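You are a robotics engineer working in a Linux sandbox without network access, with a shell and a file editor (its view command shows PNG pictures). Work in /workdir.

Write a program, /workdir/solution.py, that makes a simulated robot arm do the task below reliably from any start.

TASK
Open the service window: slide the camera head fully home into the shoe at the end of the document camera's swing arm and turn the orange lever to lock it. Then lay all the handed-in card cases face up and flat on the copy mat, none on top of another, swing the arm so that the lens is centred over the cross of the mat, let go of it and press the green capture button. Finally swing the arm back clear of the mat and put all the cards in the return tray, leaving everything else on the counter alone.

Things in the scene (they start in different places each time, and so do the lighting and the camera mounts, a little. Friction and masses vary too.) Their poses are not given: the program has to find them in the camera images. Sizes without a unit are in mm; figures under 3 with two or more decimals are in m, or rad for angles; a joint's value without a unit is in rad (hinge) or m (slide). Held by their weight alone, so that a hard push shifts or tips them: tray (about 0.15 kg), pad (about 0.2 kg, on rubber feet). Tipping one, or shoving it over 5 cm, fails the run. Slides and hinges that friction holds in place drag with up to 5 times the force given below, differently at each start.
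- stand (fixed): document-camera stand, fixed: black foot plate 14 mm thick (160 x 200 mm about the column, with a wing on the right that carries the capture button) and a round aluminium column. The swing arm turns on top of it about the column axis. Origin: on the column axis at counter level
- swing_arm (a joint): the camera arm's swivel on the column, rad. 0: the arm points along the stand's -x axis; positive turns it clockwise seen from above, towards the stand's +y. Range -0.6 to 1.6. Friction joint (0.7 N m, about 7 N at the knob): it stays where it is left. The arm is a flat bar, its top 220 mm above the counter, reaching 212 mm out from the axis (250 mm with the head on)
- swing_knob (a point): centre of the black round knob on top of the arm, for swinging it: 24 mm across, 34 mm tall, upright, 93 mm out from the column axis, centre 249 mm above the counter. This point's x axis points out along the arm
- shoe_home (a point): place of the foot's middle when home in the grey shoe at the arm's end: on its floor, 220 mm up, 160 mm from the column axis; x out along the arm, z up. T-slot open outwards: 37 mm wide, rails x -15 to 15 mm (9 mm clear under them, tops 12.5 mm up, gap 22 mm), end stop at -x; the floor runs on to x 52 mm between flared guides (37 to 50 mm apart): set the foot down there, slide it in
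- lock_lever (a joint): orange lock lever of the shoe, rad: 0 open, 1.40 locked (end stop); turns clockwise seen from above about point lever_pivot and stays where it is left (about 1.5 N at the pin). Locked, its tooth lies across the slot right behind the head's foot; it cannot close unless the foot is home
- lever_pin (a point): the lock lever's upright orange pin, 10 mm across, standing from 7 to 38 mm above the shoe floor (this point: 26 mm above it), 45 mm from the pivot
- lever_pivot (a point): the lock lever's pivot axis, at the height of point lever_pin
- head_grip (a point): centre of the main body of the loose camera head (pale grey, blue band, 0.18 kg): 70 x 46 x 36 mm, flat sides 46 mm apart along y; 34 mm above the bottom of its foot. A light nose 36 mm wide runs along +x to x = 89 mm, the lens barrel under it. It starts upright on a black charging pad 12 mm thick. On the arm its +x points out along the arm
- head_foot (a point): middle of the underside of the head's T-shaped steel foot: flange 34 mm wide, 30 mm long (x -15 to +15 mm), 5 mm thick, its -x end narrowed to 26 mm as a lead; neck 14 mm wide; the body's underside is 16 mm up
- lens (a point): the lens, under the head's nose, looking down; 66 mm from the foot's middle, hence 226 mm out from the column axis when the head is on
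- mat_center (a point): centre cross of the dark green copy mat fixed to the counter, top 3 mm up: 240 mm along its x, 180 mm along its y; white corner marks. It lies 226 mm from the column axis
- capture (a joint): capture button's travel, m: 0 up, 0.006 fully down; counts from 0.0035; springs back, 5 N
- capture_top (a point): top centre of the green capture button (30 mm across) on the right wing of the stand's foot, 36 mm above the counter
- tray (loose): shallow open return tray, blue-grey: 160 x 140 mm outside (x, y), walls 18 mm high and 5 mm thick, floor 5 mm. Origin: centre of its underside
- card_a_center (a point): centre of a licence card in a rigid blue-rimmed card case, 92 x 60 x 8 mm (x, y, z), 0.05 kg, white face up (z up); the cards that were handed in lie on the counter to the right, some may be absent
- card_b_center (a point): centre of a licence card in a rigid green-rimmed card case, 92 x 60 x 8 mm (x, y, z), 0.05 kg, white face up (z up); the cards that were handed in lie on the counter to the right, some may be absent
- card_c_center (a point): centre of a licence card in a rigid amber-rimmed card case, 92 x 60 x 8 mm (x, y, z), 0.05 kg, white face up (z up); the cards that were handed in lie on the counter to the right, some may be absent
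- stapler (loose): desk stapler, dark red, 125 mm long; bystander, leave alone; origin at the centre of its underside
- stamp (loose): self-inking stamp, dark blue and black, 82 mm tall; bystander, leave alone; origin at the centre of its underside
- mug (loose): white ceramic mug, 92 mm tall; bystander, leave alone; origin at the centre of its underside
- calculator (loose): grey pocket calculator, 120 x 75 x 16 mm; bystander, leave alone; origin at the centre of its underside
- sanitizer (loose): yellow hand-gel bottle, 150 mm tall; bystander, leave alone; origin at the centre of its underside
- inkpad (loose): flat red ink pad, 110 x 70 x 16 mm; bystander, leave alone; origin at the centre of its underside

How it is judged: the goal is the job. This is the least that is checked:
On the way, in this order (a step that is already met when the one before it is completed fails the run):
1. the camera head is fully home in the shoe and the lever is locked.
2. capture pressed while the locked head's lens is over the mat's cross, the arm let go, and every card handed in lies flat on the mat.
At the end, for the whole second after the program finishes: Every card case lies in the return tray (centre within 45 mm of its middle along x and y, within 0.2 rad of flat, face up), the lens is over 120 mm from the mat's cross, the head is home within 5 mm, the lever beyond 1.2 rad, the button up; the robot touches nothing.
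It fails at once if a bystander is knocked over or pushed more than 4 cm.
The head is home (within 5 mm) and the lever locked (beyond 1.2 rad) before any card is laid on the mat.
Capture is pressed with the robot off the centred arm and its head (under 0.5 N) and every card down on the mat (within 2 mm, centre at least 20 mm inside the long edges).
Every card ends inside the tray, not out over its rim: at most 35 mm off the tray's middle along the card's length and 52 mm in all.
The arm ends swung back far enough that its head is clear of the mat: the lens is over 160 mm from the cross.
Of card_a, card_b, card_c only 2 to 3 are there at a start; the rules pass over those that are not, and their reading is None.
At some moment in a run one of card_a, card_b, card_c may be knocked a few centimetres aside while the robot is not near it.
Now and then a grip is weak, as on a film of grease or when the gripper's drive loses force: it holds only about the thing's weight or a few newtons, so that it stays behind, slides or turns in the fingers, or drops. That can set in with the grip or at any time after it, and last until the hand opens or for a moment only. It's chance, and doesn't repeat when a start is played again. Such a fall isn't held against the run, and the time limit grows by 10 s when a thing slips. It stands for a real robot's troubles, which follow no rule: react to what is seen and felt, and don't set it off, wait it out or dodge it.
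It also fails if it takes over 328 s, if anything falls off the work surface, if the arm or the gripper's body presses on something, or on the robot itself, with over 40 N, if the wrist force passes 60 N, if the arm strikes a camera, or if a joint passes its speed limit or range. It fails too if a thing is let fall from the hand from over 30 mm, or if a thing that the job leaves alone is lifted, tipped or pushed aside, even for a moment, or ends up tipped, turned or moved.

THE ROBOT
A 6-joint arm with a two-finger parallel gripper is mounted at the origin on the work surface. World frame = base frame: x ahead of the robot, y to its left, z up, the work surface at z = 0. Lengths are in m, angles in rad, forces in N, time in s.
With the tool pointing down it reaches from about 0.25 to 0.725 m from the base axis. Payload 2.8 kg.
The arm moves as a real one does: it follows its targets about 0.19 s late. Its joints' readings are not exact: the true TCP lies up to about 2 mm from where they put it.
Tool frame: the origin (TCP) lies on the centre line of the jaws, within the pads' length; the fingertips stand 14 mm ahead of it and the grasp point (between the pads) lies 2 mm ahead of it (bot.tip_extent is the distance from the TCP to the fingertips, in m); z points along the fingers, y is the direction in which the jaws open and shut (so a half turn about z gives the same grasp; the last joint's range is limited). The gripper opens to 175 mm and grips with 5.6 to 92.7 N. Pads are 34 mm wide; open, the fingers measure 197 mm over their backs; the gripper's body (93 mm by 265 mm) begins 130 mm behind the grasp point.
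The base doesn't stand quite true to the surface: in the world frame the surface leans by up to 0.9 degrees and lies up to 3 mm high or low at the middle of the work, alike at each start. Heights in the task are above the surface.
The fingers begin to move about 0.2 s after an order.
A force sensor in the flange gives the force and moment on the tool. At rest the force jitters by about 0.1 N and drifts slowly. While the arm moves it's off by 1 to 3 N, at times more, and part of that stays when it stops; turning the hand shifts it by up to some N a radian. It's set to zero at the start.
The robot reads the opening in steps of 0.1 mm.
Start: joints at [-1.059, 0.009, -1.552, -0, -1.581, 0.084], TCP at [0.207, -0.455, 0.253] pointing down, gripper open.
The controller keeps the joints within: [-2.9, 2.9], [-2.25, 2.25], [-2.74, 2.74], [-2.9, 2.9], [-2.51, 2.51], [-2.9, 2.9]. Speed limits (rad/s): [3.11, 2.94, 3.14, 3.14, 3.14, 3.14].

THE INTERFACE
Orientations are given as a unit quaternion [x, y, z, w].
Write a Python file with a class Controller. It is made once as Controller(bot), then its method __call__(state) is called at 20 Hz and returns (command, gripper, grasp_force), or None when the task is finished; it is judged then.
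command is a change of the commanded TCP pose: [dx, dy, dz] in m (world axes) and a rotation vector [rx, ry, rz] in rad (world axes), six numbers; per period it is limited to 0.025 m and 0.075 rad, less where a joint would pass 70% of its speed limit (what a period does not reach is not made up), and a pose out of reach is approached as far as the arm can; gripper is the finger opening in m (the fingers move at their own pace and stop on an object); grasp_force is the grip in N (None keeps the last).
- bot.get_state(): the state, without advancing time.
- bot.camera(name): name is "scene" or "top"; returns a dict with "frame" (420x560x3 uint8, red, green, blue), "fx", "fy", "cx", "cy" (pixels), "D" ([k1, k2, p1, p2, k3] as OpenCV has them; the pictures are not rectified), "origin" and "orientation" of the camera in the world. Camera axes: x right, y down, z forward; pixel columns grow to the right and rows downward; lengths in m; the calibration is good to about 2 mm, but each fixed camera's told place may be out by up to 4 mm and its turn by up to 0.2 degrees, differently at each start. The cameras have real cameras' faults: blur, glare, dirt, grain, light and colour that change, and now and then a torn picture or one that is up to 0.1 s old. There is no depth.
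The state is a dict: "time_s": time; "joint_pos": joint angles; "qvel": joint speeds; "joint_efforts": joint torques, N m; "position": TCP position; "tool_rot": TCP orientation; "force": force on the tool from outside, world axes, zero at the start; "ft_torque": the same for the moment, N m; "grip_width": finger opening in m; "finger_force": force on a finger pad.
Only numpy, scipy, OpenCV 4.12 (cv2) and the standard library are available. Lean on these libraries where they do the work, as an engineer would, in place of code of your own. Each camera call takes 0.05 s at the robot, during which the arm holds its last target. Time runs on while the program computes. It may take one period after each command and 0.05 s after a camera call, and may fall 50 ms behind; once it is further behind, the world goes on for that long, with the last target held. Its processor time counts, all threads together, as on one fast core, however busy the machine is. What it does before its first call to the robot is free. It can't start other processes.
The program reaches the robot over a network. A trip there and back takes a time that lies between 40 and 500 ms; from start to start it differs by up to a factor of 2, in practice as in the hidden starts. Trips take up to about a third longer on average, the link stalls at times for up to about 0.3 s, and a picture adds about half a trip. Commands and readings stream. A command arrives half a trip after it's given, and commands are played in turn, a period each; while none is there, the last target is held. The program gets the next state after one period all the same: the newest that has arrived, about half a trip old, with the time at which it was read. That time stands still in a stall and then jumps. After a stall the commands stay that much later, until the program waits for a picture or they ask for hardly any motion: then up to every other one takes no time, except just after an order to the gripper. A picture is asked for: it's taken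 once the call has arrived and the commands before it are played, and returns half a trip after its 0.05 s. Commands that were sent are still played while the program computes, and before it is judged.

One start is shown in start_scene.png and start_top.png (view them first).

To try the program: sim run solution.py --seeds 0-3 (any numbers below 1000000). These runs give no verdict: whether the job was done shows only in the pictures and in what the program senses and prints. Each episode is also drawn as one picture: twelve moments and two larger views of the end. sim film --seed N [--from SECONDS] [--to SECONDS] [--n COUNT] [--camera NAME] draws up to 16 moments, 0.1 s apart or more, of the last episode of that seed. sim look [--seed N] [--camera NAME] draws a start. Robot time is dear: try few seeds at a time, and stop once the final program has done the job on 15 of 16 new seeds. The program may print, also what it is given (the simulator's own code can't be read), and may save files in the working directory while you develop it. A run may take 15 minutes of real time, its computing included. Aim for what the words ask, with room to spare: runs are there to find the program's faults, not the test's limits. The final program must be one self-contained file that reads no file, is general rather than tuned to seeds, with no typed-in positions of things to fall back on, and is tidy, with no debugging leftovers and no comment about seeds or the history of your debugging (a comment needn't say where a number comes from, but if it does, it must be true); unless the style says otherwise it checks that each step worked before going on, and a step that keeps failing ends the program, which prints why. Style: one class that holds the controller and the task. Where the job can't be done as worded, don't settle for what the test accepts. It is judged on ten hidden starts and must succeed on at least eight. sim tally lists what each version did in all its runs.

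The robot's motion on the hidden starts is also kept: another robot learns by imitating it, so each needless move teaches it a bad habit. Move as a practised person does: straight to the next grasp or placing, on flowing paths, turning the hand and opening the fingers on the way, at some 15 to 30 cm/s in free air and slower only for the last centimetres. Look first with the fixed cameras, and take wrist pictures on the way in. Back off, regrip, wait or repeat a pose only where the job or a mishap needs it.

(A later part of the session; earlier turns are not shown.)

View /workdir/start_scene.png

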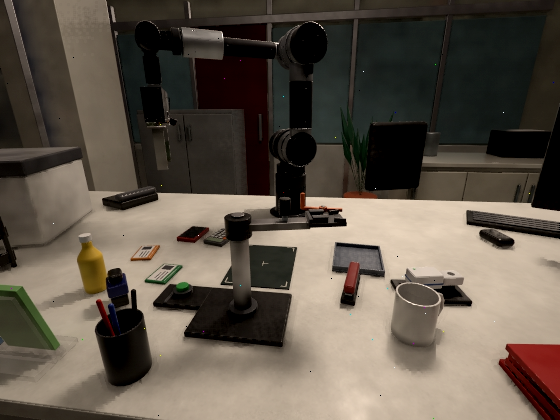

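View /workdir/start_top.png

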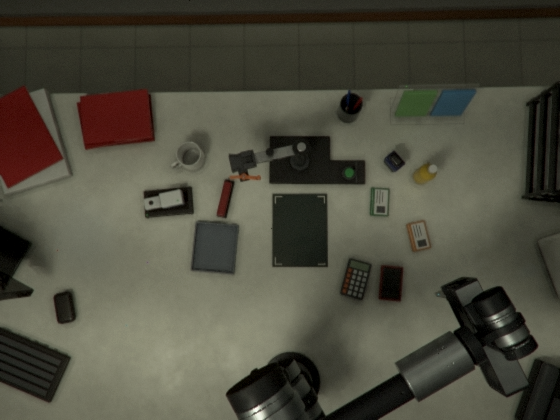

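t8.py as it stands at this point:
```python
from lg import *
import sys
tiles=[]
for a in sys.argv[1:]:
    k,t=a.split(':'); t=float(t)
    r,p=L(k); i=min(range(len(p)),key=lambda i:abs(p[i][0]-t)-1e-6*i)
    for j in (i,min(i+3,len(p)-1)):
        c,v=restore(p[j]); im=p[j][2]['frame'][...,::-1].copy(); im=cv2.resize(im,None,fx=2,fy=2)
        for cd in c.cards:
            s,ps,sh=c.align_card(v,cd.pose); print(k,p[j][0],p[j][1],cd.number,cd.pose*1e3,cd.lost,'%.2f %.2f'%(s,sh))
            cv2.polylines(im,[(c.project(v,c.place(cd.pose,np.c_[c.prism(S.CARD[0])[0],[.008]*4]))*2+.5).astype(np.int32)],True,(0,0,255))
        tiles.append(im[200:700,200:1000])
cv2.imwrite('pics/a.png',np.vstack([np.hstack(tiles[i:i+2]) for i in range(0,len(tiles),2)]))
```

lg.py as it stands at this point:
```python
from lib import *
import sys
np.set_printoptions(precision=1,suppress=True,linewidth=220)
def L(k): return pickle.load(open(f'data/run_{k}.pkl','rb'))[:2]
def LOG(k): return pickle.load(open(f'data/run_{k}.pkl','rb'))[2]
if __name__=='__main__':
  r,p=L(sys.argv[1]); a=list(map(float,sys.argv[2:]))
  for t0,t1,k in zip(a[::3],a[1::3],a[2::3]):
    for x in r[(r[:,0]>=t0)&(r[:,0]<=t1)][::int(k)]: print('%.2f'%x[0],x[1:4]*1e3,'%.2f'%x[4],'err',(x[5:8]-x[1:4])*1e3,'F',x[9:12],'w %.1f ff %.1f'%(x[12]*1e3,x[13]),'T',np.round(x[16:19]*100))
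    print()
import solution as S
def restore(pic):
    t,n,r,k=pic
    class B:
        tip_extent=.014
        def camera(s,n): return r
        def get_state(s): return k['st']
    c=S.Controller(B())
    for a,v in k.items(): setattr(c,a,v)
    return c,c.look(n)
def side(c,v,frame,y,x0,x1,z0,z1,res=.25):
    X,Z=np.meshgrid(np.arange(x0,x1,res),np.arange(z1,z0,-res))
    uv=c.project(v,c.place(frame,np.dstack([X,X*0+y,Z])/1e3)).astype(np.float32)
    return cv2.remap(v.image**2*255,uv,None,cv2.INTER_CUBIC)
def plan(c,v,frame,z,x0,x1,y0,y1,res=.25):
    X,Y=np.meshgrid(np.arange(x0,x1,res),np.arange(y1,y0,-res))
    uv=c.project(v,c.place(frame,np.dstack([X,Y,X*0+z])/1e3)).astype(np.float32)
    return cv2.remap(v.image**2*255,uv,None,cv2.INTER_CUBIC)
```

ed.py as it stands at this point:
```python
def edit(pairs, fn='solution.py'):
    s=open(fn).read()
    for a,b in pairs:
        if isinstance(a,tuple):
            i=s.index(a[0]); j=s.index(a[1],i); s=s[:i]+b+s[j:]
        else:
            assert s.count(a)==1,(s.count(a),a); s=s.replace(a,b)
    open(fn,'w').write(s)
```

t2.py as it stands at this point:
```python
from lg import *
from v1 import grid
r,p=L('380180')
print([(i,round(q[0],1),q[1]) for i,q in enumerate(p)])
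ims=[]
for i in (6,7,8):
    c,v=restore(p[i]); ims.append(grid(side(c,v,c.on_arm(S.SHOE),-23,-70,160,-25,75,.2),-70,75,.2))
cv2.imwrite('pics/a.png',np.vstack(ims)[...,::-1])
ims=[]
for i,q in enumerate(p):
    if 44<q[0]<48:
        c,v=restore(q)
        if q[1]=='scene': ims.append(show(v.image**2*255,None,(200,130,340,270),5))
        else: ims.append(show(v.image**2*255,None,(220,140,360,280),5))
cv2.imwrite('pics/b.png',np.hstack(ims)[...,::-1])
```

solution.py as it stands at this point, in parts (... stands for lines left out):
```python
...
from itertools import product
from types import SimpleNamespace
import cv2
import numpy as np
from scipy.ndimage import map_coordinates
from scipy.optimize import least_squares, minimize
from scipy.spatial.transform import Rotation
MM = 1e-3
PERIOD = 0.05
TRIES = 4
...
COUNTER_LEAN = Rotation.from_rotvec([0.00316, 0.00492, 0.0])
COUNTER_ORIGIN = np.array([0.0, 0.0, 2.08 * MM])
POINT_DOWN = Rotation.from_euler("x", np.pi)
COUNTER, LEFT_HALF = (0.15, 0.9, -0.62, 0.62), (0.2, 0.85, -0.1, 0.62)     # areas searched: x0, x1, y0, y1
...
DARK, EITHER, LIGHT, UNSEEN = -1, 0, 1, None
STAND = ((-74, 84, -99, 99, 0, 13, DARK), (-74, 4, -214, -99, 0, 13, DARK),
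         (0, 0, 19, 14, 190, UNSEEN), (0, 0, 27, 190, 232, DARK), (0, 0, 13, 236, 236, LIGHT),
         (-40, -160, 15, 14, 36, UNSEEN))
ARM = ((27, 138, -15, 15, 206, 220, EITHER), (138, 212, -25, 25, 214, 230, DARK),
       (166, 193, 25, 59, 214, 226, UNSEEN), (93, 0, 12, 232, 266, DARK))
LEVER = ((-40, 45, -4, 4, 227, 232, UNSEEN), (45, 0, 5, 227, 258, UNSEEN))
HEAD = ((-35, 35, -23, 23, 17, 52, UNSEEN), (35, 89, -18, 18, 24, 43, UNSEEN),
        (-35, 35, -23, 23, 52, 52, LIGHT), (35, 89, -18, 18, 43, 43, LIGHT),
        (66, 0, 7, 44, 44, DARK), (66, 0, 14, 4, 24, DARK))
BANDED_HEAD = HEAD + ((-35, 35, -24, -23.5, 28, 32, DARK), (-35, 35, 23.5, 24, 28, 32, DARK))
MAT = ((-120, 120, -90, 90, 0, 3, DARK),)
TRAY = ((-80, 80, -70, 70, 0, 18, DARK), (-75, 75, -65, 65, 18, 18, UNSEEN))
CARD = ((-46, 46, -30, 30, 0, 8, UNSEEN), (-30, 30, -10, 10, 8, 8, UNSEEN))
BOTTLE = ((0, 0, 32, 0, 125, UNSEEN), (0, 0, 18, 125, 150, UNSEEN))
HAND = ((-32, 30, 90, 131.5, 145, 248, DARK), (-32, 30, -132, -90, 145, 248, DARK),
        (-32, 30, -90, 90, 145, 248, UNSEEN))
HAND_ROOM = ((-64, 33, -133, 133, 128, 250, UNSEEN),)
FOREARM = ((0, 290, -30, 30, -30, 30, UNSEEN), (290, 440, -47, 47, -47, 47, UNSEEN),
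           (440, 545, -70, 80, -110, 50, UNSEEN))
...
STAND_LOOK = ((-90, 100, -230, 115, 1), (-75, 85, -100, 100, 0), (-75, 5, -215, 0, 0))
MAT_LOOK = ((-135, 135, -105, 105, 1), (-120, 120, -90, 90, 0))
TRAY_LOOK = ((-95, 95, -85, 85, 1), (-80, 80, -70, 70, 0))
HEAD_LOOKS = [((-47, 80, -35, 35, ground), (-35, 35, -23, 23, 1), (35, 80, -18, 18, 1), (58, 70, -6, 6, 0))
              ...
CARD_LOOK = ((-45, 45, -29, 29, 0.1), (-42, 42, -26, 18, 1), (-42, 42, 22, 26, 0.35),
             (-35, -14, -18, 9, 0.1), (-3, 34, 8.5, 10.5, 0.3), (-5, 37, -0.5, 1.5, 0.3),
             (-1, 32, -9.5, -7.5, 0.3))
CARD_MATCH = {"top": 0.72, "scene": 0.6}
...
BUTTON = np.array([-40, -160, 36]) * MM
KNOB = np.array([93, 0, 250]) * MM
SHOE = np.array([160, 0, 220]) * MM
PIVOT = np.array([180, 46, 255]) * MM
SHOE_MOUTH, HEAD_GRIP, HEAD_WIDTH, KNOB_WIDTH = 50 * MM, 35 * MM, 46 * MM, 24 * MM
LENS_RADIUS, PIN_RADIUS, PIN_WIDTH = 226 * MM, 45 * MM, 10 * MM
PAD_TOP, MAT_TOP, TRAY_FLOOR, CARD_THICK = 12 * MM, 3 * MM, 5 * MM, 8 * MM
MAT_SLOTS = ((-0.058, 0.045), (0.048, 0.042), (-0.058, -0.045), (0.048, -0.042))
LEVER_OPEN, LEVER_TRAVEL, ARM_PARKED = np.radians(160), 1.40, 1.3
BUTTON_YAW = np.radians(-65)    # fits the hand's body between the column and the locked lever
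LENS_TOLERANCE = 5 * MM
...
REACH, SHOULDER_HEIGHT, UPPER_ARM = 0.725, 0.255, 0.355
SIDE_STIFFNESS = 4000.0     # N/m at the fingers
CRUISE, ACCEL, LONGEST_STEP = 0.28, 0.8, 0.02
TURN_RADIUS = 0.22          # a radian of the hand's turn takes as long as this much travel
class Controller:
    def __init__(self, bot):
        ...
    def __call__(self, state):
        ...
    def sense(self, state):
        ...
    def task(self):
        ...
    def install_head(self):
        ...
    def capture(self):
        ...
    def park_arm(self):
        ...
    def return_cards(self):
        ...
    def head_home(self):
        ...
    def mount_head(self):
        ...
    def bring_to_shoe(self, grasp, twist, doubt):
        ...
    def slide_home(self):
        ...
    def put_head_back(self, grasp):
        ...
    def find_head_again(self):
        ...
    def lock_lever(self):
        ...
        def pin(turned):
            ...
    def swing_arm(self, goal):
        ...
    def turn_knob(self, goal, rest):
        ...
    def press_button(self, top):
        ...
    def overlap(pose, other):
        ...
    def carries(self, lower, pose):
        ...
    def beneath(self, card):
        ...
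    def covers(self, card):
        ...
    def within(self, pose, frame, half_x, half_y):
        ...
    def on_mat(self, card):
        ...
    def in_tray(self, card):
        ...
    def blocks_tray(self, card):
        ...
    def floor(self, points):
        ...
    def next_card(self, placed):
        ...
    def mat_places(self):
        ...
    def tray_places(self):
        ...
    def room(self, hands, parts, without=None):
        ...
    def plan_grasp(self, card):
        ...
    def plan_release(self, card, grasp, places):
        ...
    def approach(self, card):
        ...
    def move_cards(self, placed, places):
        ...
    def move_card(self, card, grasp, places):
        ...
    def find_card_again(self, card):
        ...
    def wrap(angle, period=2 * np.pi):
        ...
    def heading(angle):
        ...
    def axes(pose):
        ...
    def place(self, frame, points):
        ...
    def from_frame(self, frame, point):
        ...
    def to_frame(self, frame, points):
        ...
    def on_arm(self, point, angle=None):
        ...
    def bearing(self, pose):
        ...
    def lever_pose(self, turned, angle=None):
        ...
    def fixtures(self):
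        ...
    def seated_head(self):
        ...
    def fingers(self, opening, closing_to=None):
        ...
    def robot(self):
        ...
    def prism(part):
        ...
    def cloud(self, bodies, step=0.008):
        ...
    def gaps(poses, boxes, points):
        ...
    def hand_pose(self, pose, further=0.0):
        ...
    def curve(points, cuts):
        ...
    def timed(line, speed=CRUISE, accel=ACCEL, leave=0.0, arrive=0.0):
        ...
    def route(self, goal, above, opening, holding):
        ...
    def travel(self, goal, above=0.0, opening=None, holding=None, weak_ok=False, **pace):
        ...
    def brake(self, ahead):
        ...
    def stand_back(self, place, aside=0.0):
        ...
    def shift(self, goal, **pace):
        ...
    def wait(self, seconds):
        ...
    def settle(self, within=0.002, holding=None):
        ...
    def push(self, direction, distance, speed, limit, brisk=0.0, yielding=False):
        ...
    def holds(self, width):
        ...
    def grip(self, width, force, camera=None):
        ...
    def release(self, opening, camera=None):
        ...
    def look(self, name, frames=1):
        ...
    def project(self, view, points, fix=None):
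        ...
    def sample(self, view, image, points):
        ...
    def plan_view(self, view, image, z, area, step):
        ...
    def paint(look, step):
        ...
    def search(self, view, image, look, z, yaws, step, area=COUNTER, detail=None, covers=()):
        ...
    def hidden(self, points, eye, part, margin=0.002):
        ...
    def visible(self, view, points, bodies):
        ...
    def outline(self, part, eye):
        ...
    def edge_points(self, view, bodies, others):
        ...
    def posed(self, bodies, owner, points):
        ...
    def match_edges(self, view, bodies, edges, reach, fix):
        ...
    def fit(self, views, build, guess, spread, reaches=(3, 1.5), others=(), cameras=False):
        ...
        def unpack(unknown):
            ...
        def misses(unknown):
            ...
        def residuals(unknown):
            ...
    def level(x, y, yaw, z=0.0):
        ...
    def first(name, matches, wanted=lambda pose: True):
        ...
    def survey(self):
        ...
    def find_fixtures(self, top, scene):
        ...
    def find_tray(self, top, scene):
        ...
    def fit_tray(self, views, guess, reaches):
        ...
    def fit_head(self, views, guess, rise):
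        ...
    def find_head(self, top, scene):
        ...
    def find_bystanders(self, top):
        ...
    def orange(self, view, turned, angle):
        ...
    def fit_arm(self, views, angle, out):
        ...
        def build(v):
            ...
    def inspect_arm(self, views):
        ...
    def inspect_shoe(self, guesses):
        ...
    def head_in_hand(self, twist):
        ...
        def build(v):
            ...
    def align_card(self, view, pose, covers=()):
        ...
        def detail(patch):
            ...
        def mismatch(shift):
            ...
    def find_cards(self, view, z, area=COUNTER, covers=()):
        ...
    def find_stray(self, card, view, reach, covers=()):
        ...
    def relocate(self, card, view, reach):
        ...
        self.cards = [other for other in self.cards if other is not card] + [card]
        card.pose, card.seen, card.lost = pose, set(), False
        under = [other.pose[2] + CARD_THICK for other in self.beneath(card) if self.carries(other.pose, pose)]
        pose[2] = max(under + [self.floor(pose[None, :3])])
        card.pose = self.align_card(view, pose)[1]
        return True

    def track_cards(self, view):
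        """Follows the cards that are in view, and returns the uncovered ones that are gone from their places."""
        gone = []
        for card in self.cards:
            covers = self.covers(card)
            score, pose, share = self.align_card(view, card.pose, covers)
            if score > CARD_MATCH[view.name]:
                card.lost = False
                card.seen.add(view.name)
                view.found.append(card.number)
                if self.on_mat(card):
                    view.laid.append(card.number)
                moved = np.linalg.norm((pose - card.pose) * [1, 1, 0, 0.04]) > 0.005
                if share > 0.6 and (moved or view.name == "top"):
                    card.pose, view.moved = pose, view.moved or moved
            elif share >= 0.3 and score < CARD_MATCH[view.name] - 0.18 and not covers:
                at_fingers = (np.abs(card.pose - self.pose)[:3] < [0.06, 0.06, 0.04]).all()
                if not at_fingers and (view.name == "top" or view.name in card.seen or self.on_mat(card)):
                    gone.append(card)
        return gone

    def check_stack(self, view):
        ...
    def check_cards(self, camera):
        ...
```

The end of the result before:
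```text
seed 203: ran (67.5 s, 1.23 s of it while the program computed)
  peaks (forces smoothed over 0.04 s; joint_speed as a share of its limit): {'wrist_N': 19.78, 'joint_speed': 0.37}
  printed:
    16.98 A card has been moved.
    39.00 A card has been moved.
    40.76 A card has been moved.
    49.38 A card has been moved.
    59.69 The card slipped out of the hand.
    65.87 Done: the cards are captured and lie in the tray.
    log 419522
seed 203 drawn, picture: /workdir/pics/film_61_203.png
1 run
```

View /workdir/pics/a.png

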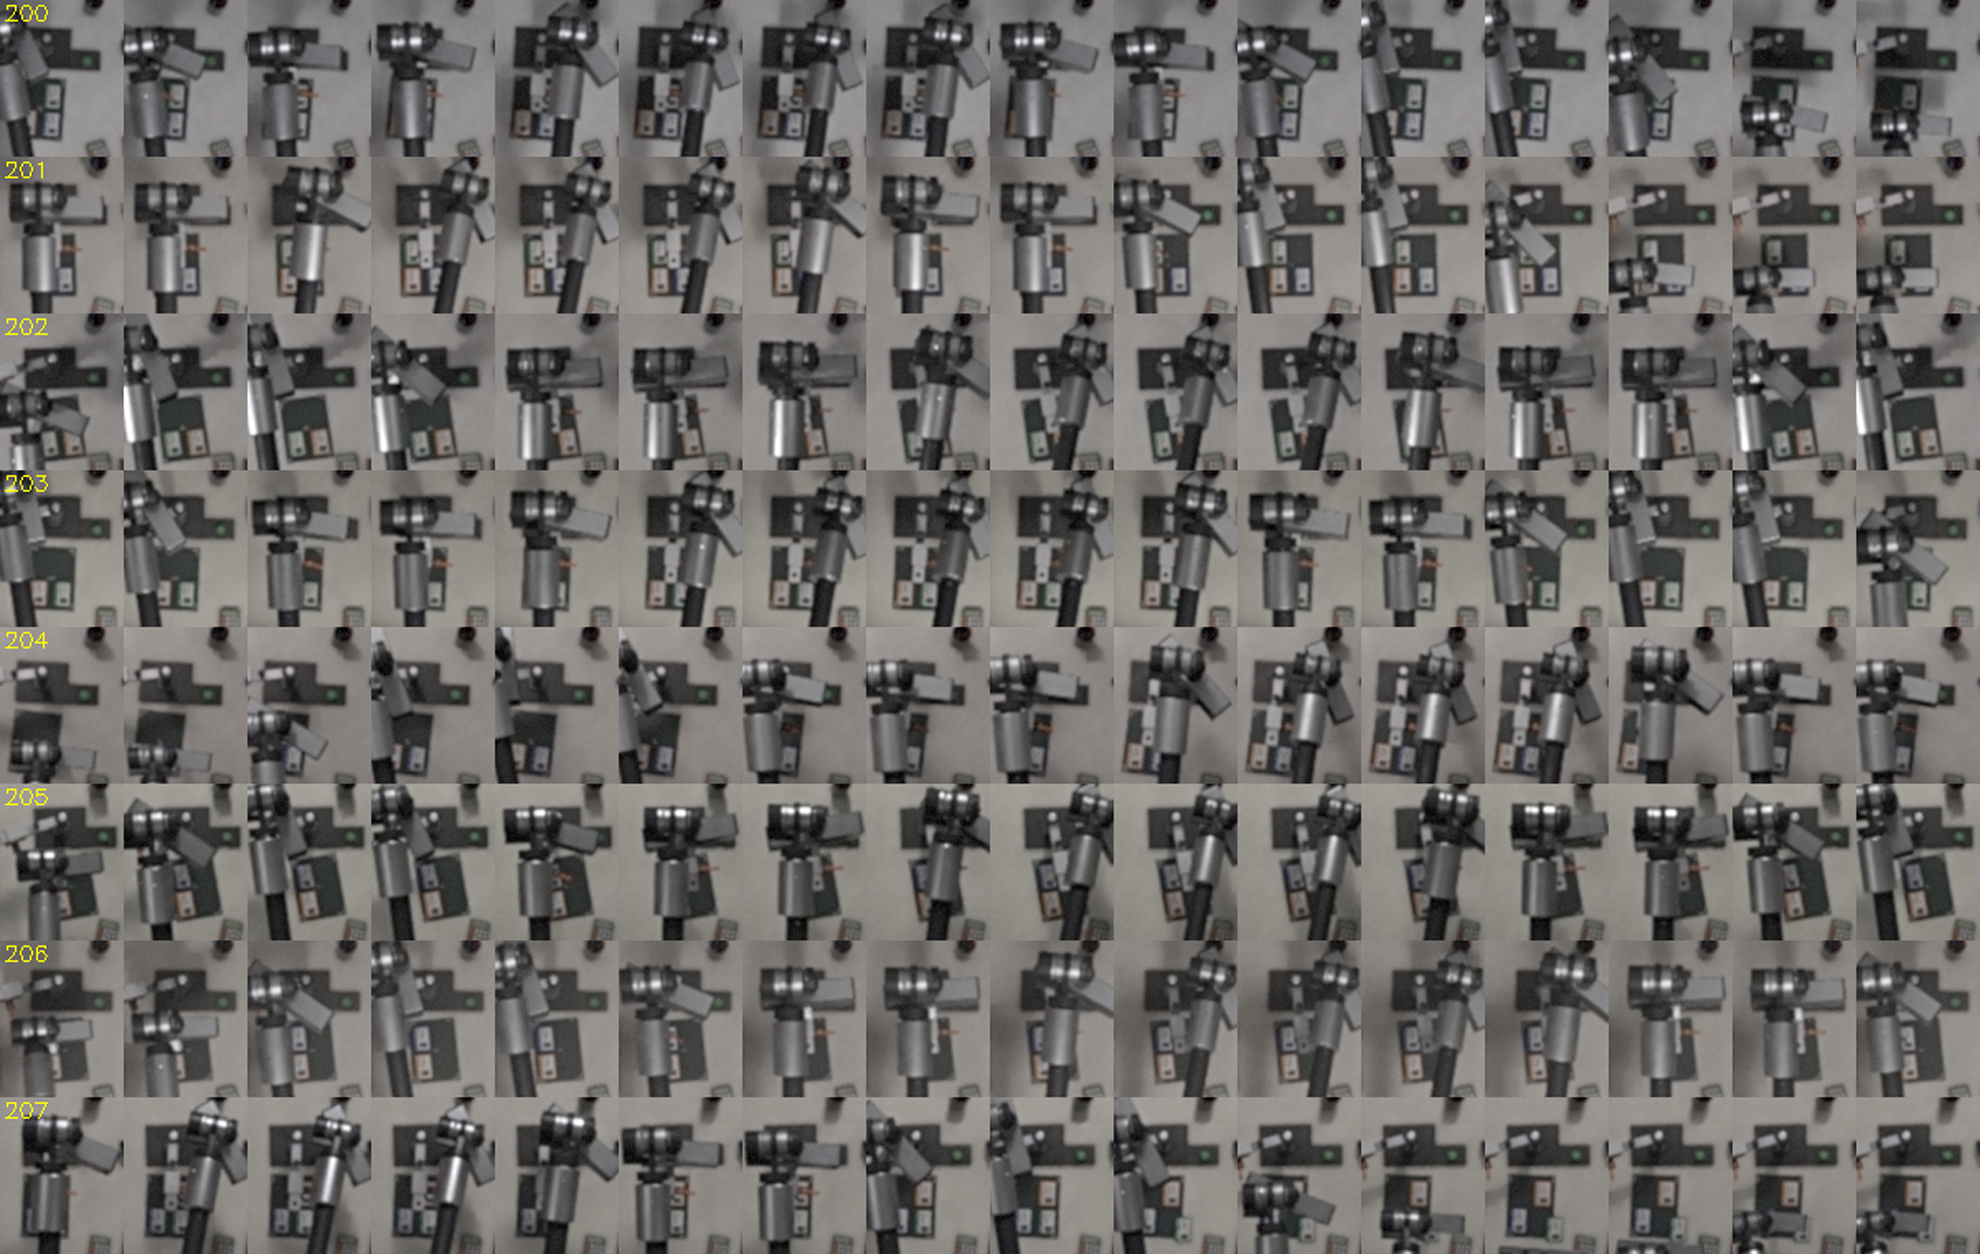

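```bash
cd /workdir && sim film --seed 207 --from 42 --to 49.5 --n 16 --camera scene | tee o.txt; python3 -c "
import cv2,numpy as np
im=cv2.imread(open('o.txt').read().split('picture:')[-1].strip())
t=[np.vstack([im[225*(i//4):225*(i//4)+14,300*(i%4):300*(i%4)+110],im[225*(i//4)+105:225*(i//4)+175,300*(i%4)+75:300*(i%4)+185]]) for i in range(16)]
cv2.imwrite('pics/b.png',cv2.resize(np.vstack([np.hstack(t[i:i+4]) for i in range(0,16,4)]),None,fx=3.5,fy=3.5,interpolation=cv2.INTER_CUBIC))"; python3 t8.py 419522:38.95 419522:49.3
```

View /workdir/pics/b.png

View /workdir/pics/a.png

```text
picture: /workdir/pics/part_11_207.png
419522 39.0 top 0 [431.9  26.2   3.  -78.8] False 0.94 1.00
419522 39.0 top 1 [425.9 -64.    3.  -75.9] True 0.93 0.96
419522 40.7583 top 0 [431.9  26.2   3.  -78.8] False 0.94 1.00
419522 40.7583 top 1 [425.7 -63.9   3.  -83.1] True 0.94 0.95
419522 49.375 scene 0 [431.9  26.2   3.  -78.8] False 0.68 1.00
419522 49.375 scene 1 [426.  -63.9   3.  -81.4] False 0.37 0.89
419522 50.9583 top 0 [431.9  26.2   3.  -78.8] False 0.93 1.00
419522 50.9583 top 1 [426.  -63.9   3.  -81.4] True 0.94 1.00
```

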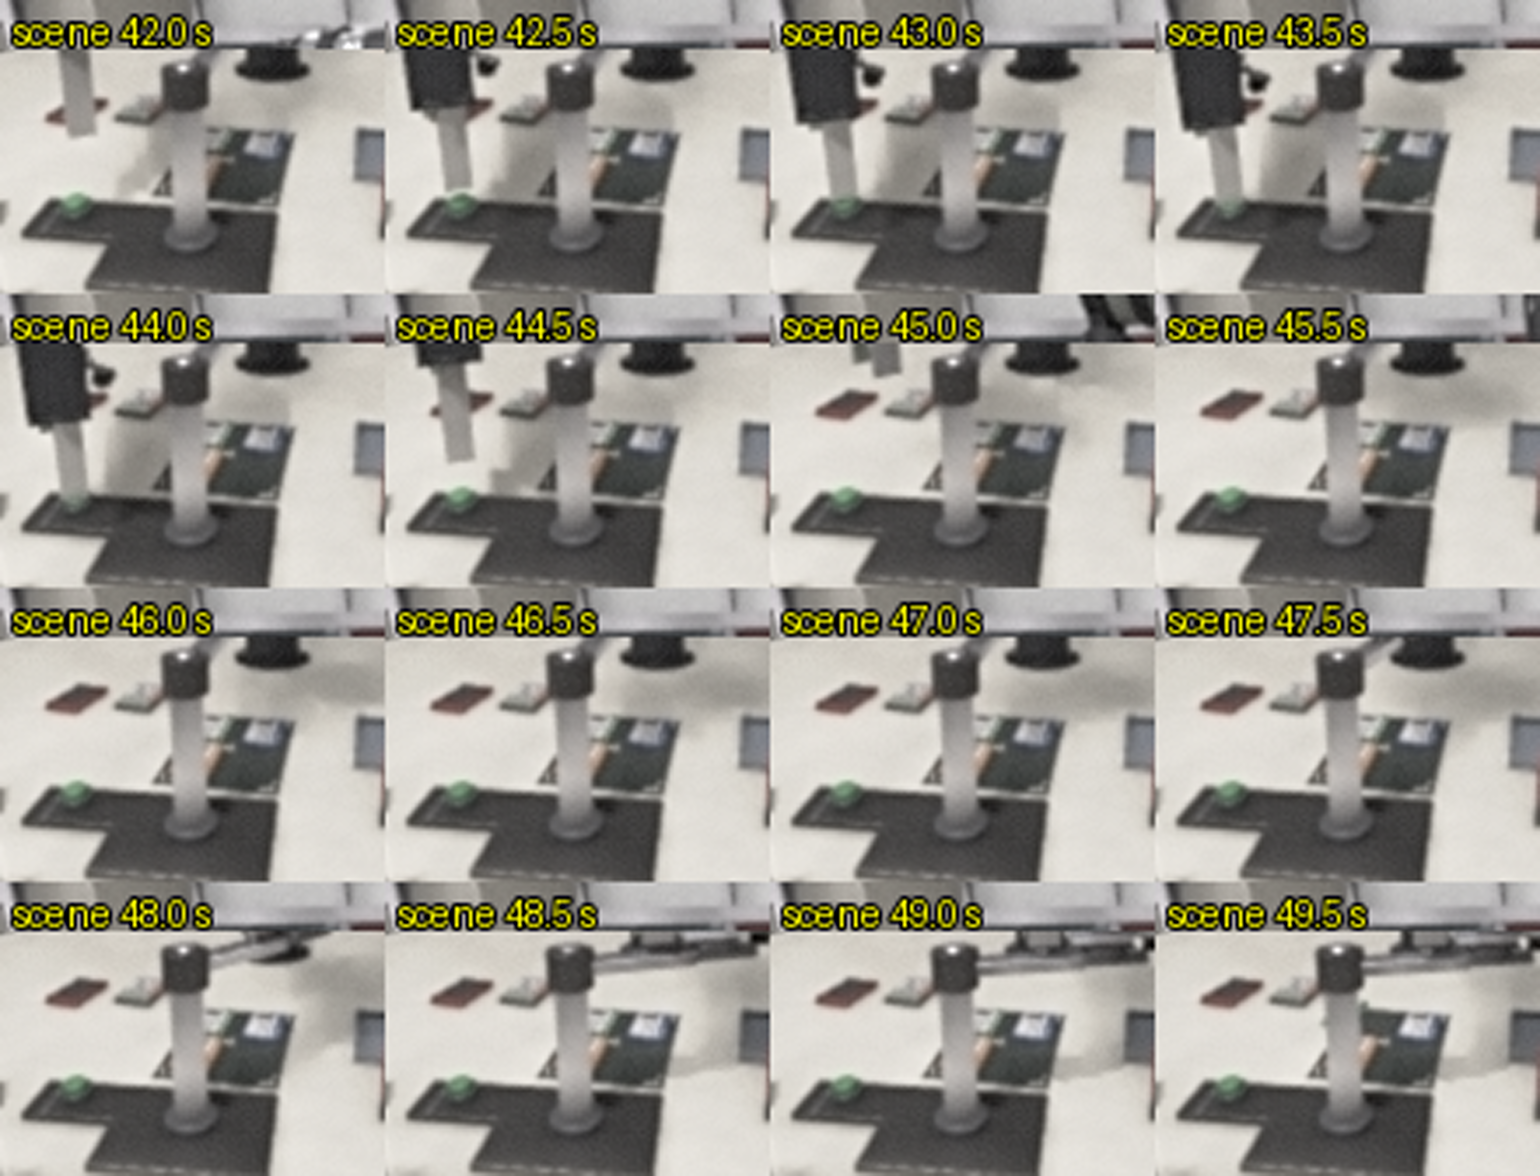

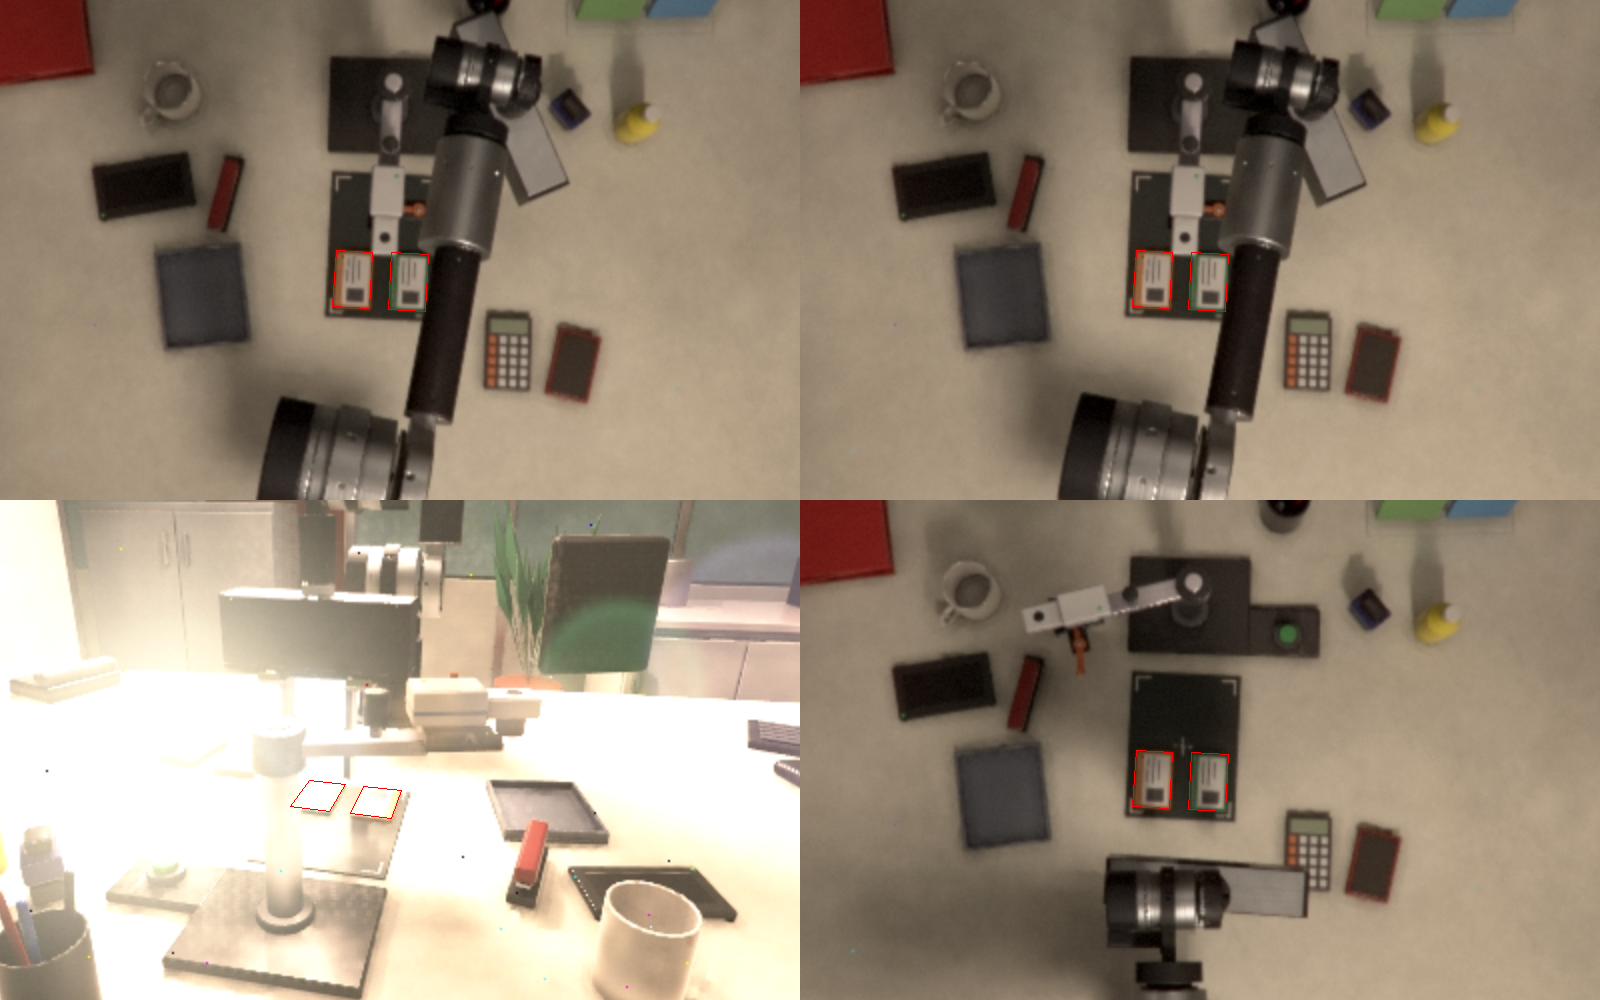

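```bash
cd /workdir && cat > t10.py <<'EOF'
from lg import *
import glob
R=[]
for f in sorted(glob.glob('data/run_*.pkl')):
    r,p=pickle.load(open(f,'rb'))[:2]
    for pic in p[6:]:
        if pic[1]!='scene' or not pic[3].get('cards') or 'tray' not in pic[3]: continue
        c,v=restore(pic)
        for cd in c.cards:
            if c.covers(cd): continue
            s,ps,sh=c.align_card(v,cd.pose)
            if sh<.3: continue
            _,cells=c.paint(S.CARD_LOOK,.0025); pts=c.place(cd.pose,(cells+[0,0,.008]).reshape(-1,3)); pts=pts[c.visible(v,pts,c.fixtures()+c.robot())]
            w=c.sample(v,v.white,pts); R.append((s,np.percentile(w,3),np.median(w),sh,f[9:15],pic[0],cd.number))
print(len(R))
for x in sorted(R):
    if x[0]<.62 or x[1]>.85: print('%.2f lo %.3f med %.3f sh %.2f %s %.1f %d'%x)
EOF
python3 t10.py
```

```text
374
0.02 lo 0.477 med 0.508 sh 1.00 410474 51.5 0
0.07 lo 0.459 med 0.911 sh 1.00 404027 28.0 2
0.08 lo 0.404 med 0.442 sh 0.44 380180 51.2 2
0.09 lo 0.144 med 0.286 sh 1.00 379686 36.3 1
0.09 lo 0.144 med 0.281 sh 1.00 379686 36.3 1
0.10 lo 0.477 med 0.506 sh 0.44 380180 44.5 2
0.16 lo 0.472 med 0.524 sh 1.00 388130 37.1 0
0.17 lo 0.488 med 0.540 sh 1.00 388130 37.1 0
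0.19 lo 0.389 med 0.403 sh 1.00 404027 39.2 0
0.21 lo 0.381 med 0.398 sh 1.00 404027 39.2 0
0.31 lo 0.988 med 1.000 sh 1.00 419522 9.4 0
0.32 lo 0.983 med 1.000 sh 1.00 419522 12.7 0
0.34 lo 0.467 med 0.709 sh 1.00 416799 19.6 1
0.36 lo 0.434 med 0.688 sh 0.98 416799 19.6 1
0.37 lo 0.930 med 1.000 sh 0.89 419522 49.4 1
0.38 lo 0.939 med 1.000 sh 0.89 419522 49.4 1
0.38 lo 0.982 med 1.000 sh 0.89 419522 39.0 1
0.40 lo 0.977 med 1.000 sh 0.89 419522 39.0 1
0.40 lo 0.975 med 1.000 sh 0.89 419522 40.8 1
0.41 lo 0.976 med 1.000 sh 0.89 419522 40.8 1
0.43 lo 0.933 med 1.000 sh 0.89 419522 52.6 1
0.43 lo 0.952 med 1.000 sh 1.00 419522 20.1 0
0.43 lo 0.928 med 1.000 sh 1.00 419522 39.0 0
0.44 lo 0.966 med 1.000 sh 1.00 419522 9.4 1
0.45 lo 0.955 med 1.000 sh 1.00 419522 12.7 1
0.47 lo 0.921 med 1.000 sh 1.00 419522 39.0 0
0.47 lo 0.921 med 1.000 sh 1.00 419522 40.8 0
0.48 lo 0.921 med 1.000 sh 1.00 419522 40.8 0
0.51 lo 0.888 med 1.000 sh 0.98 419522 26.4 1
0.55 lo 0.678 med 0.912 sh 1.00 410474 20.7 0
0.57 lo 0.541 med 0.835 sh 1.00 395959 64.8 2
0.59 lo 0.844 med 1.000 sh 1.00 419522 20.1 1
0.60 lo 0.902 med 1.000 sh 1.00 419522 26.4 0
0.62 lo 0.858 med 1.000 sh 1.00 419522 49.4 0
0.62 lo 0.851 med 1.000 sh 1.00 419522 57.8 0
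0.67 lo 0.886 med 1.000 sh 1.00 419522 60.7 0
```

```bash
cd /workdir && cp solution.py solution_v2.py && cat > e7.py <<'EOF'
from ed import edit
edit([('''                if not at_fingers and (view.name == "top" or view.name in card.seen or self.on_mat(card)):
''','''                in_sight = view.name == "top" or view.name in card.seen or self.on_mat(card)
                if in_sight and not at_fingers and not self.dazzled(view, card.pose):
'''),
('''    def track_cards(self, view):''','''    def dazzled(self, view, pose):
        """Whether glare leaves nothing dark in the picture of a card's place."""
        _, cells = self.paint(CARD_LOOK, 0.0025)
        points = self.place(pose, cells.reshape(-1, 3) + [0, 0, CARD_THICK])
        shades = self.sample(view, view.white, points)[self.visible(view, points, self.fixtures() + self.robot())]
        return np.percentile(shades, 3) > 0.8

    def track_cards(self, view):''')])
EOF
python3 e7.py; python3 - <<'EOF'
from lg import *
import glob
for f in sorted(glob.glob('data/run_*.pkl')):
    r,p=pickle.load(open(f,'rb'))[:2]; g=[]; mx=0
    for pic in p[6:]:
        if not pic[3].get('cards') or pic[3].get('tray') is None: continue
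        c,v=restore(pic)
        for cd in c.cards:
            if not isinstance(getattr(cd,'seen',None),set): cd.seen=set()
        if c.track_cards(v): g.append((round(pic[0],1),pic[1]))
        if pic[1]=='top': mx=max(mx,np.percentile(v.white[120:280,200:420],90))
    print(f[9:15],g,'top counter level %.2f'%mx)
EOF
sed -n 1,260p solution.py; awk 'length>120{print FNR": "length}' solution.py; grep -n -i "seed\|debug\|open(\|pickle" solution.py
```

```text
379686 [(36.3, 'scene'), (36.3, 'scene')] top counter level 0.71
380180 [(44.5, 'scene'), (51.2, 'scene'), (51.4, 'top'), (51.4, 'top')] top counter level 0.80
382328 [] top counter level 0.67
384729 [] top counter level 0.72
388130 [(37.1, 'scene'), (37.1, 'scene')] top counter level 0.97
389146 [(43.4, 'top'), (43.4, 'top')] top counter level 0.87
389718 [(58.8, 'top'), (58.8, 'top'), (59.2, 'top'), (59.2, 'top')] top counter level 0.67
390859 [] top counter level 0.82
395959 [(38.4, 'top'), (38.4, 'top'), (70.3, 'top'), (70.3, 'top')] top counter level 0.75
395980 [] top counter level 0.72
404027 [(28.0, 'top'), (28.0, 'top'), (28.0, 'top'), (39.2, 'scene'), (39.2, 'scene')] top counter level 0.71
410474 [(17.5, 'top'), (17.5, 'top'), (51.5, 'scene'), (53.0, 'top'), (53.0, 'top'), (53.0, 'top')] top counter level 0.68
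416799 [] top counter level 0.76
418622 [] top counter level 0.70
419522 [(17.0, 'top'), (17.0, 'top')] top counter level 0.73
"""Opens the service window: mounts the camera head, captures the cards and returns them.

Poses are (x, y, z, yaw) in the counter's frame, which has z = 0 on the counter's surface.
The hand always points down; at yaw 0 its jaws open along y. The task is a generator that
yields once per control period, with the wanted hand pose in self.target.
"""
from itertools import product
from types import SimpleNamespace

import cv2
import numpy as np
from scipy.ndimage import map_coordinates
from scipy.optimize import least_squares, minimize
from scipy.spatial.transform import Rotation

MM = 1e-3
PERIOD = 0.05
TRIES = 4

# The counter's surface in the robot's frame, measured by touching it.
COUNTER_LEAN = Rotation.from_rotvec([0.00316, 0.00492, 0.0])
COUNTER_ORIGIN = np.array([0.0, 0.0, 2.08 * MM])
POINT_DOWN = Rotation.from_euler("x", np.pi)
COUNTER, LEFT_HALF = (0.15, 0.9, -0.62, 0.62), (0.2, 0.85, -0.1, 0.62)     # areas searched: x0, x1, y0, y1

# Solid parts in mm: boxes (x0, x1, y0, y1, z0, z1, tone) and upright cylinders
# (x, y, radius, z0, z1, tone). The tone says how a part's outline stands out in a picture.
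DARK, EITHER, LIGHT, UNSEEN = -1, 0, 1, None
STAND = ((-74, 84, -99, 99, 0, 13, DARK), (-74, 4, -214, -99, 0, 13, DARK),
         (0, 0, 19, 14, 190, UNSEEN), (0, 0, 27, 190, 232, DARK), (0, 0, 13, 236, 236, LIGHT),
         (-40, -160, 15, 14, 36, UNSEEN))
ARM = ((27, 138, -15, 15, 206, 220, EITHER), (138, 212, -25, 25, 214, 230, DARK),
       (166, 193, 25, 59, 214, 226, UNSEEN), (93, 0, 12, 232, 266, DARK))
LEVER = ((-40, 45, -4, 4, 227, 232, UNSEEN), (45, 0, 5, 227, 258, UNSEEN))
HEAD = ((-35, 35, -23, 23, 17, 52, UNSEEN), (35, 89, -18, 18, 24, 43, UNSEEN),
        (-35, 35, -23, 23, 52, 52, LIGHT), (35, 89, -18, 18, 43, 43, LIGHT),
        (66, 0, 7, 44, 44, DARK), (66, 0, 14, 4, 24, DARK))
BANDED_HEAD = HEAD + ((-35, 35, -24, -23.5, 28, 32, DARK), (-35, 35, 23.5, 24, 28, 32, DARK))
MAT = ((-120, 120, -90, 90, 0, 3, DARK),)
TRAY = ((-80, 80, -70, 70, 0, 18, DARK), (-75, 75, -65, 65, 18, 18, UNSEEN))
CARD = ((-46, 46, -30, 30, 0, 8, UNSEEN), (-30, 30, -10, 10, 8, 8, UNSEEN))
BOTTLE = ((0, 0, 32, 0, 125, UNSEEN), (0, 0, 18, 125, 150, UNSEEN))
HAND = ((-32, 30, 90, 131.5, 145, 248, DARK), (-32, 30, -132, -90, 145, 248, DARK),
        (-32, 30, -90, 90, 145, 248, UNSEEN))
HAND_ROOM = ((-64, 33, -133, 133, 128, 250, UNSEEN),)
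FOREARM = ((0, 290, -30, 30, -30, 30, UNSEEN), (290, 440, -47, 47, -47, 47, UNSEEN),
           (440, 545, -70, 80, -110, 50, UNSEEN))

# Top views in mm: rectangles (x0, x1, y0, y1, brightness), painted in turn over the first.
STAND_LOOK = ((-90, 100, -230, 115, 1), (-75, 85, -100, 100, 0), (-75, 5, -215, 0, 0))
MAT_LOOK = ((-135, 135, -105, 105, 1), (-120, 120, -90, 90, 0))
TRAY_LOOK = ((-95, 95, -85, 85, 1), (-80, 80, -70, 70, 0))
HEAD_LOOKS = [((-47, 80, -35, 35, ground), (-35, 35, -23, 23, 1), (35, 80, -18, 18, 1), (58, 70, -6, 6, 0))
              for ground in (0, 0.8)]     # on its black pad, and on the pale counter
CARD_LOOK = ((-45, 45, -29, 29, 0.1), (-42, 42, -26, 18, 1), (-42, 42, 22, 26, 0.35),
             (-35, -14, -18, 9, 0.1), (-3, 34, 8.5, 10.5, 0.3), (-5, 37, -0.5, 1.5, 0.3),
             (-1, 32, -9.5, -7.5, 0.3))
CARD_MATCH = {"top": 0.72, "scene": 0.6}

# Places on the stand and on the swing arm (x out along the arm), and other sizes, in m.
BUTTON = np.array([-40, -160, 36]) * MM
KNOB = np.array([93, 0, 250]) * MM
SHOE = np.array([160, 0, 220]) * MM
PIVOT = np.array([180, 46, 255]) * MM
SHOE_MOUTH, HEAD_GRIP, HEAD_WIDTH, KNOB_WIDTH = 50 * MM, 35 * MM, 46 * MM, 24 * MM
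LENS_RADIUS, PIN_RADIUS, PIN_WIDTH = 226 * MM, 45 * MM, 10 * MM
PAD_TOP, MAT_TOP, TRAY_FLOOR, CARD_THICK = 12 * MM, 3 * MM, 5 * MM, 8 * MM
MAT_SLOTS = ((-0.058, 0.045), (0.048, 0.042), (-0.058, -0.045), (0.048, -0.042))
LEVER_OPEN, LEVER_TRAVEL, ARM_PARKED = np.radians(160), 1.40, 1.3
BUTTON_YAW = np.radians(-65)    # fits the hand's body between the column and the locked lever
LENS_TOLERANCE = 5 * MM

# The robot.
REACH, SHOULDER_HEIGHT, UPPER_ARM = 0.725, 0.255, 0.355
SIDE_STIFFNESS = 4000.0     # N/m at the fingers
CRUISE, ACCEL, LONGEST_STEP = 0.28, 0.8, 0.02
TURN_RADIUS = 0.22          # a radian of the hand's turn takes as long as this much travel


class Controller:
    def __init__(self, bot):
        self.bot = bot
        self.tip = bot.tip_extent
        self.camera_fix = {"top": np.zeros(6), "scene": np.zeros(6)}
        self.target = self.sent = self.opening = None
        self.grip_force = 20.0
        self.rise = 0.0             # how far the hand must go straight up before it is free
        self.head_out = None        # how far the head sits short of home, once it is in the shoe
        self.lever = 0.0
        self.stand = self.mat = self.arm = self.tray = self.head = self.clutter = self.bottles = None
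        self.cards = []             # in the order they came to rest, so later ones may cover earlier
        self.steps = self.task()

    def __call__(self, state):
        self.sense(state)
        if self.target is None:
            self.target, self.opening = self.pose.copy(), self.width
            self.sent = state["position"], Rotation.from_quat(state["tool_rot"])
        try:
            next(self.steps)
        except StopIteration:
            return None
        except RuntimeError as reason:
            print(f"Stopped: {reason}.")
            return None
        step = COUNTER_LEAN.apply(self.target[:3]) + COUNTER_ORIGIN - self.sent[0]
        step *= min(1, LONGEST_STEP / (np.linalg.norm(step) + 1e-9))
        turn = COUNTER_LEAN * Rotation.from_euler("z", self.target[3]) * POINT_DOWN
        command = np.r_[step, (turn * self.sent[1].inv()).as_rotvec()]
        self.sent = self.sent[0] + step, turn
        return command, self.opening, self.grip_force

    def sense(self, state):
        self.joints, self.force = state["joint_pos"], np.array(state["force"])
        self.width, self.squeeze = state["grip_width"], state["finger_force"]
        x_axis = (COUNTER_LEAN.inv() * Rotation.from_quat(state["tool_rot"])).apply([1, 0, 0])
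        near = self.joints[0] - self.joints[5]
        self.pose = np.r_[COUNTER_LEAN.inv().apply(state["position"] - COUNTER_ORIGIN),
                          near + self.wrap(np.arctan2(x_axis[1], x_axis[0]) - near)]

    # ---------------------------------------------------------------- the task

    def task(self):
        self.survey()
        yield from self.install_head()
        yield from self.capture()
        yield from self.return_cards()
        print("Done: the cards are captured and lie in the tray.")

    def install_head(self):
        for _ in range(TRIES):
            yield from self.mount_head()
            yield from self.lock_lever()
            yield from self.approach(self.next_card(self.on_mat))
            view = self.inspect_arm([self.look("top")])
            self.lever = max(np.arange(0, 1.5, 0.025), key=lambda turned: self.orange(view, turned, self.arm))
            if self.lever > 1.3 and self.head_home():
                return
            print(f"The lever stands at {self.lever:.2f} rad, the head {self.head_out / MM:.0f} mm out.")
        raise RuntimeError("the head will not lock in the shoe")

    def capture(self):
        """Lays out the cards, captures them under the centred lens and swings the arm back."""
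        centred = self.bearing(self.mat)
        button = self.hand_pose(self.from_frame(self.stand, BUTTON + [0, 0, self.tip]) + [0, 0, 0, BUTTON_YAW])
        for _ in range(2 * TRIES):
            if self.next_card(self.on_mat):
                yield from self.park_arm()
                yield from self.move_cards(self.on_mat, self.mat_places)
            if abs(self.arm - centred) * LENS_RADIUS > LENS_TOLERANCE:
                yield from self.swing_arm(centred)
            if not self.next_card(self.on_mat):
                yield from self.travel(button + [0, 0, 0.012, 0], above=0.02, opening=0.0, arrive=0.04)
                self.rise = 0.02
                self.inspect_arm([self.check_cards("scene"), self.check_cards("top")])
            if self.next_card(self.on_mat):
                print("A card has left its place on the mat.")
            elif abs(self.arm - centred) * LENS_RADIUS > LENS_TOLERANCE:
                print("The lens is off the cross.")
            elif (yield from self.press_button(button)):
                laid = self.check_cards("scene").laid + self.check_cards("top").laid
                yield from self.park_arm()
                if all(card.number in laid or self.on_mat(card) for card in self.cards):
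                    return
                print("A card may have been off the mat at the capture.")
        raise RuntimeError("the cards could not be captured")

    def park_arm(self):
        parked = self.stand[3] + np.pi - ARM_PARKED
        if self.arm > parked + 0.3:
            yield from self.swing_arm(parked)

    def return_cards(self):
        for _ in range(TRIES):
            yield from self.move_cards(self.in_tray, self.tray_places)
            yield from self.stand_back(self.tray)
            self.tray, _ = self.fit_tray([self.check_cards("top")], self.tray, (6, 3, 1.5))
            if not self.next_card(self.in_tray):
                return
        raise RuntimeError("the cards do not stay in the tray")

    # ---------------------------------------------------------------- head and lever

    def head_home(self):
        return self.head_out is not None and self.head_out < 0.003

    def mount_head(self):
        for attempt in range(2 * TRIES):
            if self.head_home():
                return
            head = self.head if self.head_out is None else self.seated_head()
            grasp = self.hand_pose(head + [0, 0, HEAD_GRIP, 0])
            yield from self.travel(grasp, above=0.035, opening=HEAD_WIDTH + 0.024)
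            held = yield from self.grip(HEAD_WIDTH, 20)
            self.rise = 0.025
            if held and self.head_out is None:
                held = yield from self.bring_to_shoe(grasp, grasp[3] - head[3], doubt=attempt < 2)
            if held:
                yield from self.slide_home()
            else:
                self.head_out = None
            if self.head_out is None and self.holds(HEAD_WIDTH):
                yield from self.put_head_back(grasp)
            yield from self.release(max(self.width, HEAD_WIDTH) + 0.016)
            self.rise = np.clip(0.09 - self.target[2], 0.035 * (self.head_out is not None), 0.035)
            if self.head_out is None:
                yield from self.find_head_again()
        raise RuntimeError("the head will not go into the shoe")

    def bring_to_shoe(self, grasp, twist, doubt):
        """Carries the head to the shoe's mouth and sets its foot down there. False if that fails."""
        mouth = self.on_arm(SHOE + [SHOE_MOUTH, 0, HEAD_GRIP])
        hover = mouth + [0, 0, 0.016, twist]
        if not (yield from self.travel(hover, holding=HEAD_WIDTH)):
            print("The grip on the head has given way.")
            yield from self.settle(0.004)
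            return False
        yield from self.settle(0.004)
        (along, up, tipped), share = self.head_in_hand(twist)
        if share < 0.5 and not doubt:
            along = up = 0.0
        elif share < 0.5 or abs(tipped) > 0.06 or np.hypot(along, up) > 0.012:
            print("The head has shifted in the fingers.")
            return False
        mouth = self.from_frame(mouth, [-along, 0, -up]) + [0, 0, 0, twist]
        yield from self.shift(mouth + [0, 0, 0.003, 0], arrive=0.01)
        touched = yield from self.push([0, 0, -1], 0.010, 0.007, limit=2.5)
        self.target[2] = self.pose[2] + MM
        if not self.holds(HEAD_WIDTH):
            return False
        if touched or self.squeeze < 0.4 * self.grip_force:     # a weak grip passes on no touch
            self.head_out = SHOE_MOUTH
        return self.head_out is not None

    def slide_home(self):
        """Slides the head in up to the end stop, then sees how far from home it is."""
        start = self.target.copy()
        yield from self.wait(0.15)
        stopped = yield from self.push(-self.heading(self.arm), self.head_out + 0.008, 0.012, limit=7,
                                       brisk=self.head_out - 0.002, yielding=True)
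        self.target[:2] = self.pose[:2]
        felt = max(0.0, self.head_out - np.linalg.norm((self.pose - start)[:2]))
        yield
        at_stop = stopped and felt < 0.005
        self.head_out = self.inspect_shoe([0.0] if at_stop else np.arange(0, 0.05, 0.008))
        if self.head_out is None and self.holds(HEAD_WIDTH):
            self.head_out = 0.0 if at_stop else felt
        if self.head_out is not None and self.head_out > 0.04:      # too far out to stand by itself
            self.head_out = None
        if not self.head_home():
            print("The head did not slide home.")

    def put_head_back(self, grasp):
        """Stands the head where it was taken from, gripping so lightly that it settles level."""
        self.rise = 0.016 * (self.target[2] > SHOE[2])
        if (yield from self.travel(grasp + [0, 0, 0.035, 0], holding=HEAD_WIDTH, weak_ok=True)):
            self.grip_force = 8
            yield from self.settle()
            yield from self.wait(0.2)
            if self.holds(HEAD_WIDTH):
```

```bash
cd /workdir && cat > e8.py <<'EOF'
from ed import edit
edit([('return np.percentile(shades, 3) > 0.8','return np.median(shades) > 0.99 and np.percentile(shades, 3) > 0.8'),
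('Whether glare leaves nothing dark in the picture of a card\'s place.','Whether glare whites out a card\'s place in the picture.')])
EOF
python3 e8.py; md5sum solution.py; sim run solution.py --seeds 300-303 | tee r1.txt
```

```text
65acb580ca0f743898cb7fbfe8ac2d66  solution.py
seed 300: ran (71.02 s, 0.93 s of it while the program computed)
  peaks (forces smoothed over 0.04 s; joint_speed as a share of its limit): {'wrist_N': 19.87, 'joint_speed': 0.38}
  printed:
    Done: the cards are captured and lie in the tray.
seed 301: ran (60.22 s, 0.84 s of it while the program computed)
  peaks (forces smoothed over 0.04 s; joint_speed as a share of its limit): {'wrist_N': 16.21, 'joint_speed': 0.36}
  printed:
    The card slipped out of the hand.
    Done: the cards are captured and lie in the tray.
seed 302: ran (60.03 s, 0.63 s of it while the program computed)
  peaks (forces smoothed over 0.04 s; joint_speed as a share of its limit): {'wrist_N': 14.59, 'joint_speed': 0.37}
  printed:
    Done: the cards are captured and lie in the tray.
seed 303: ran (59.89 s, 0.7 s of it while the program computed)
  peaks (forces smoothed over 0.04 s; joint_speed as a share of its limit): {'wrist_N': 18.19, 'joint_speed': 0.37}
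  printed:
    Done: the cards are captured and lie in the tray.
seed 300 drawn, picture: /workdir/pics/film_65_300.png
seed 301 drawn, picture: /workdir/pics/film_65_301.png
seed 302 drawn, picture: /workdir/pics/film_65_302.png
seed 303 drawn, picture: /workdir/pics/film_65_303.png
4 run
```

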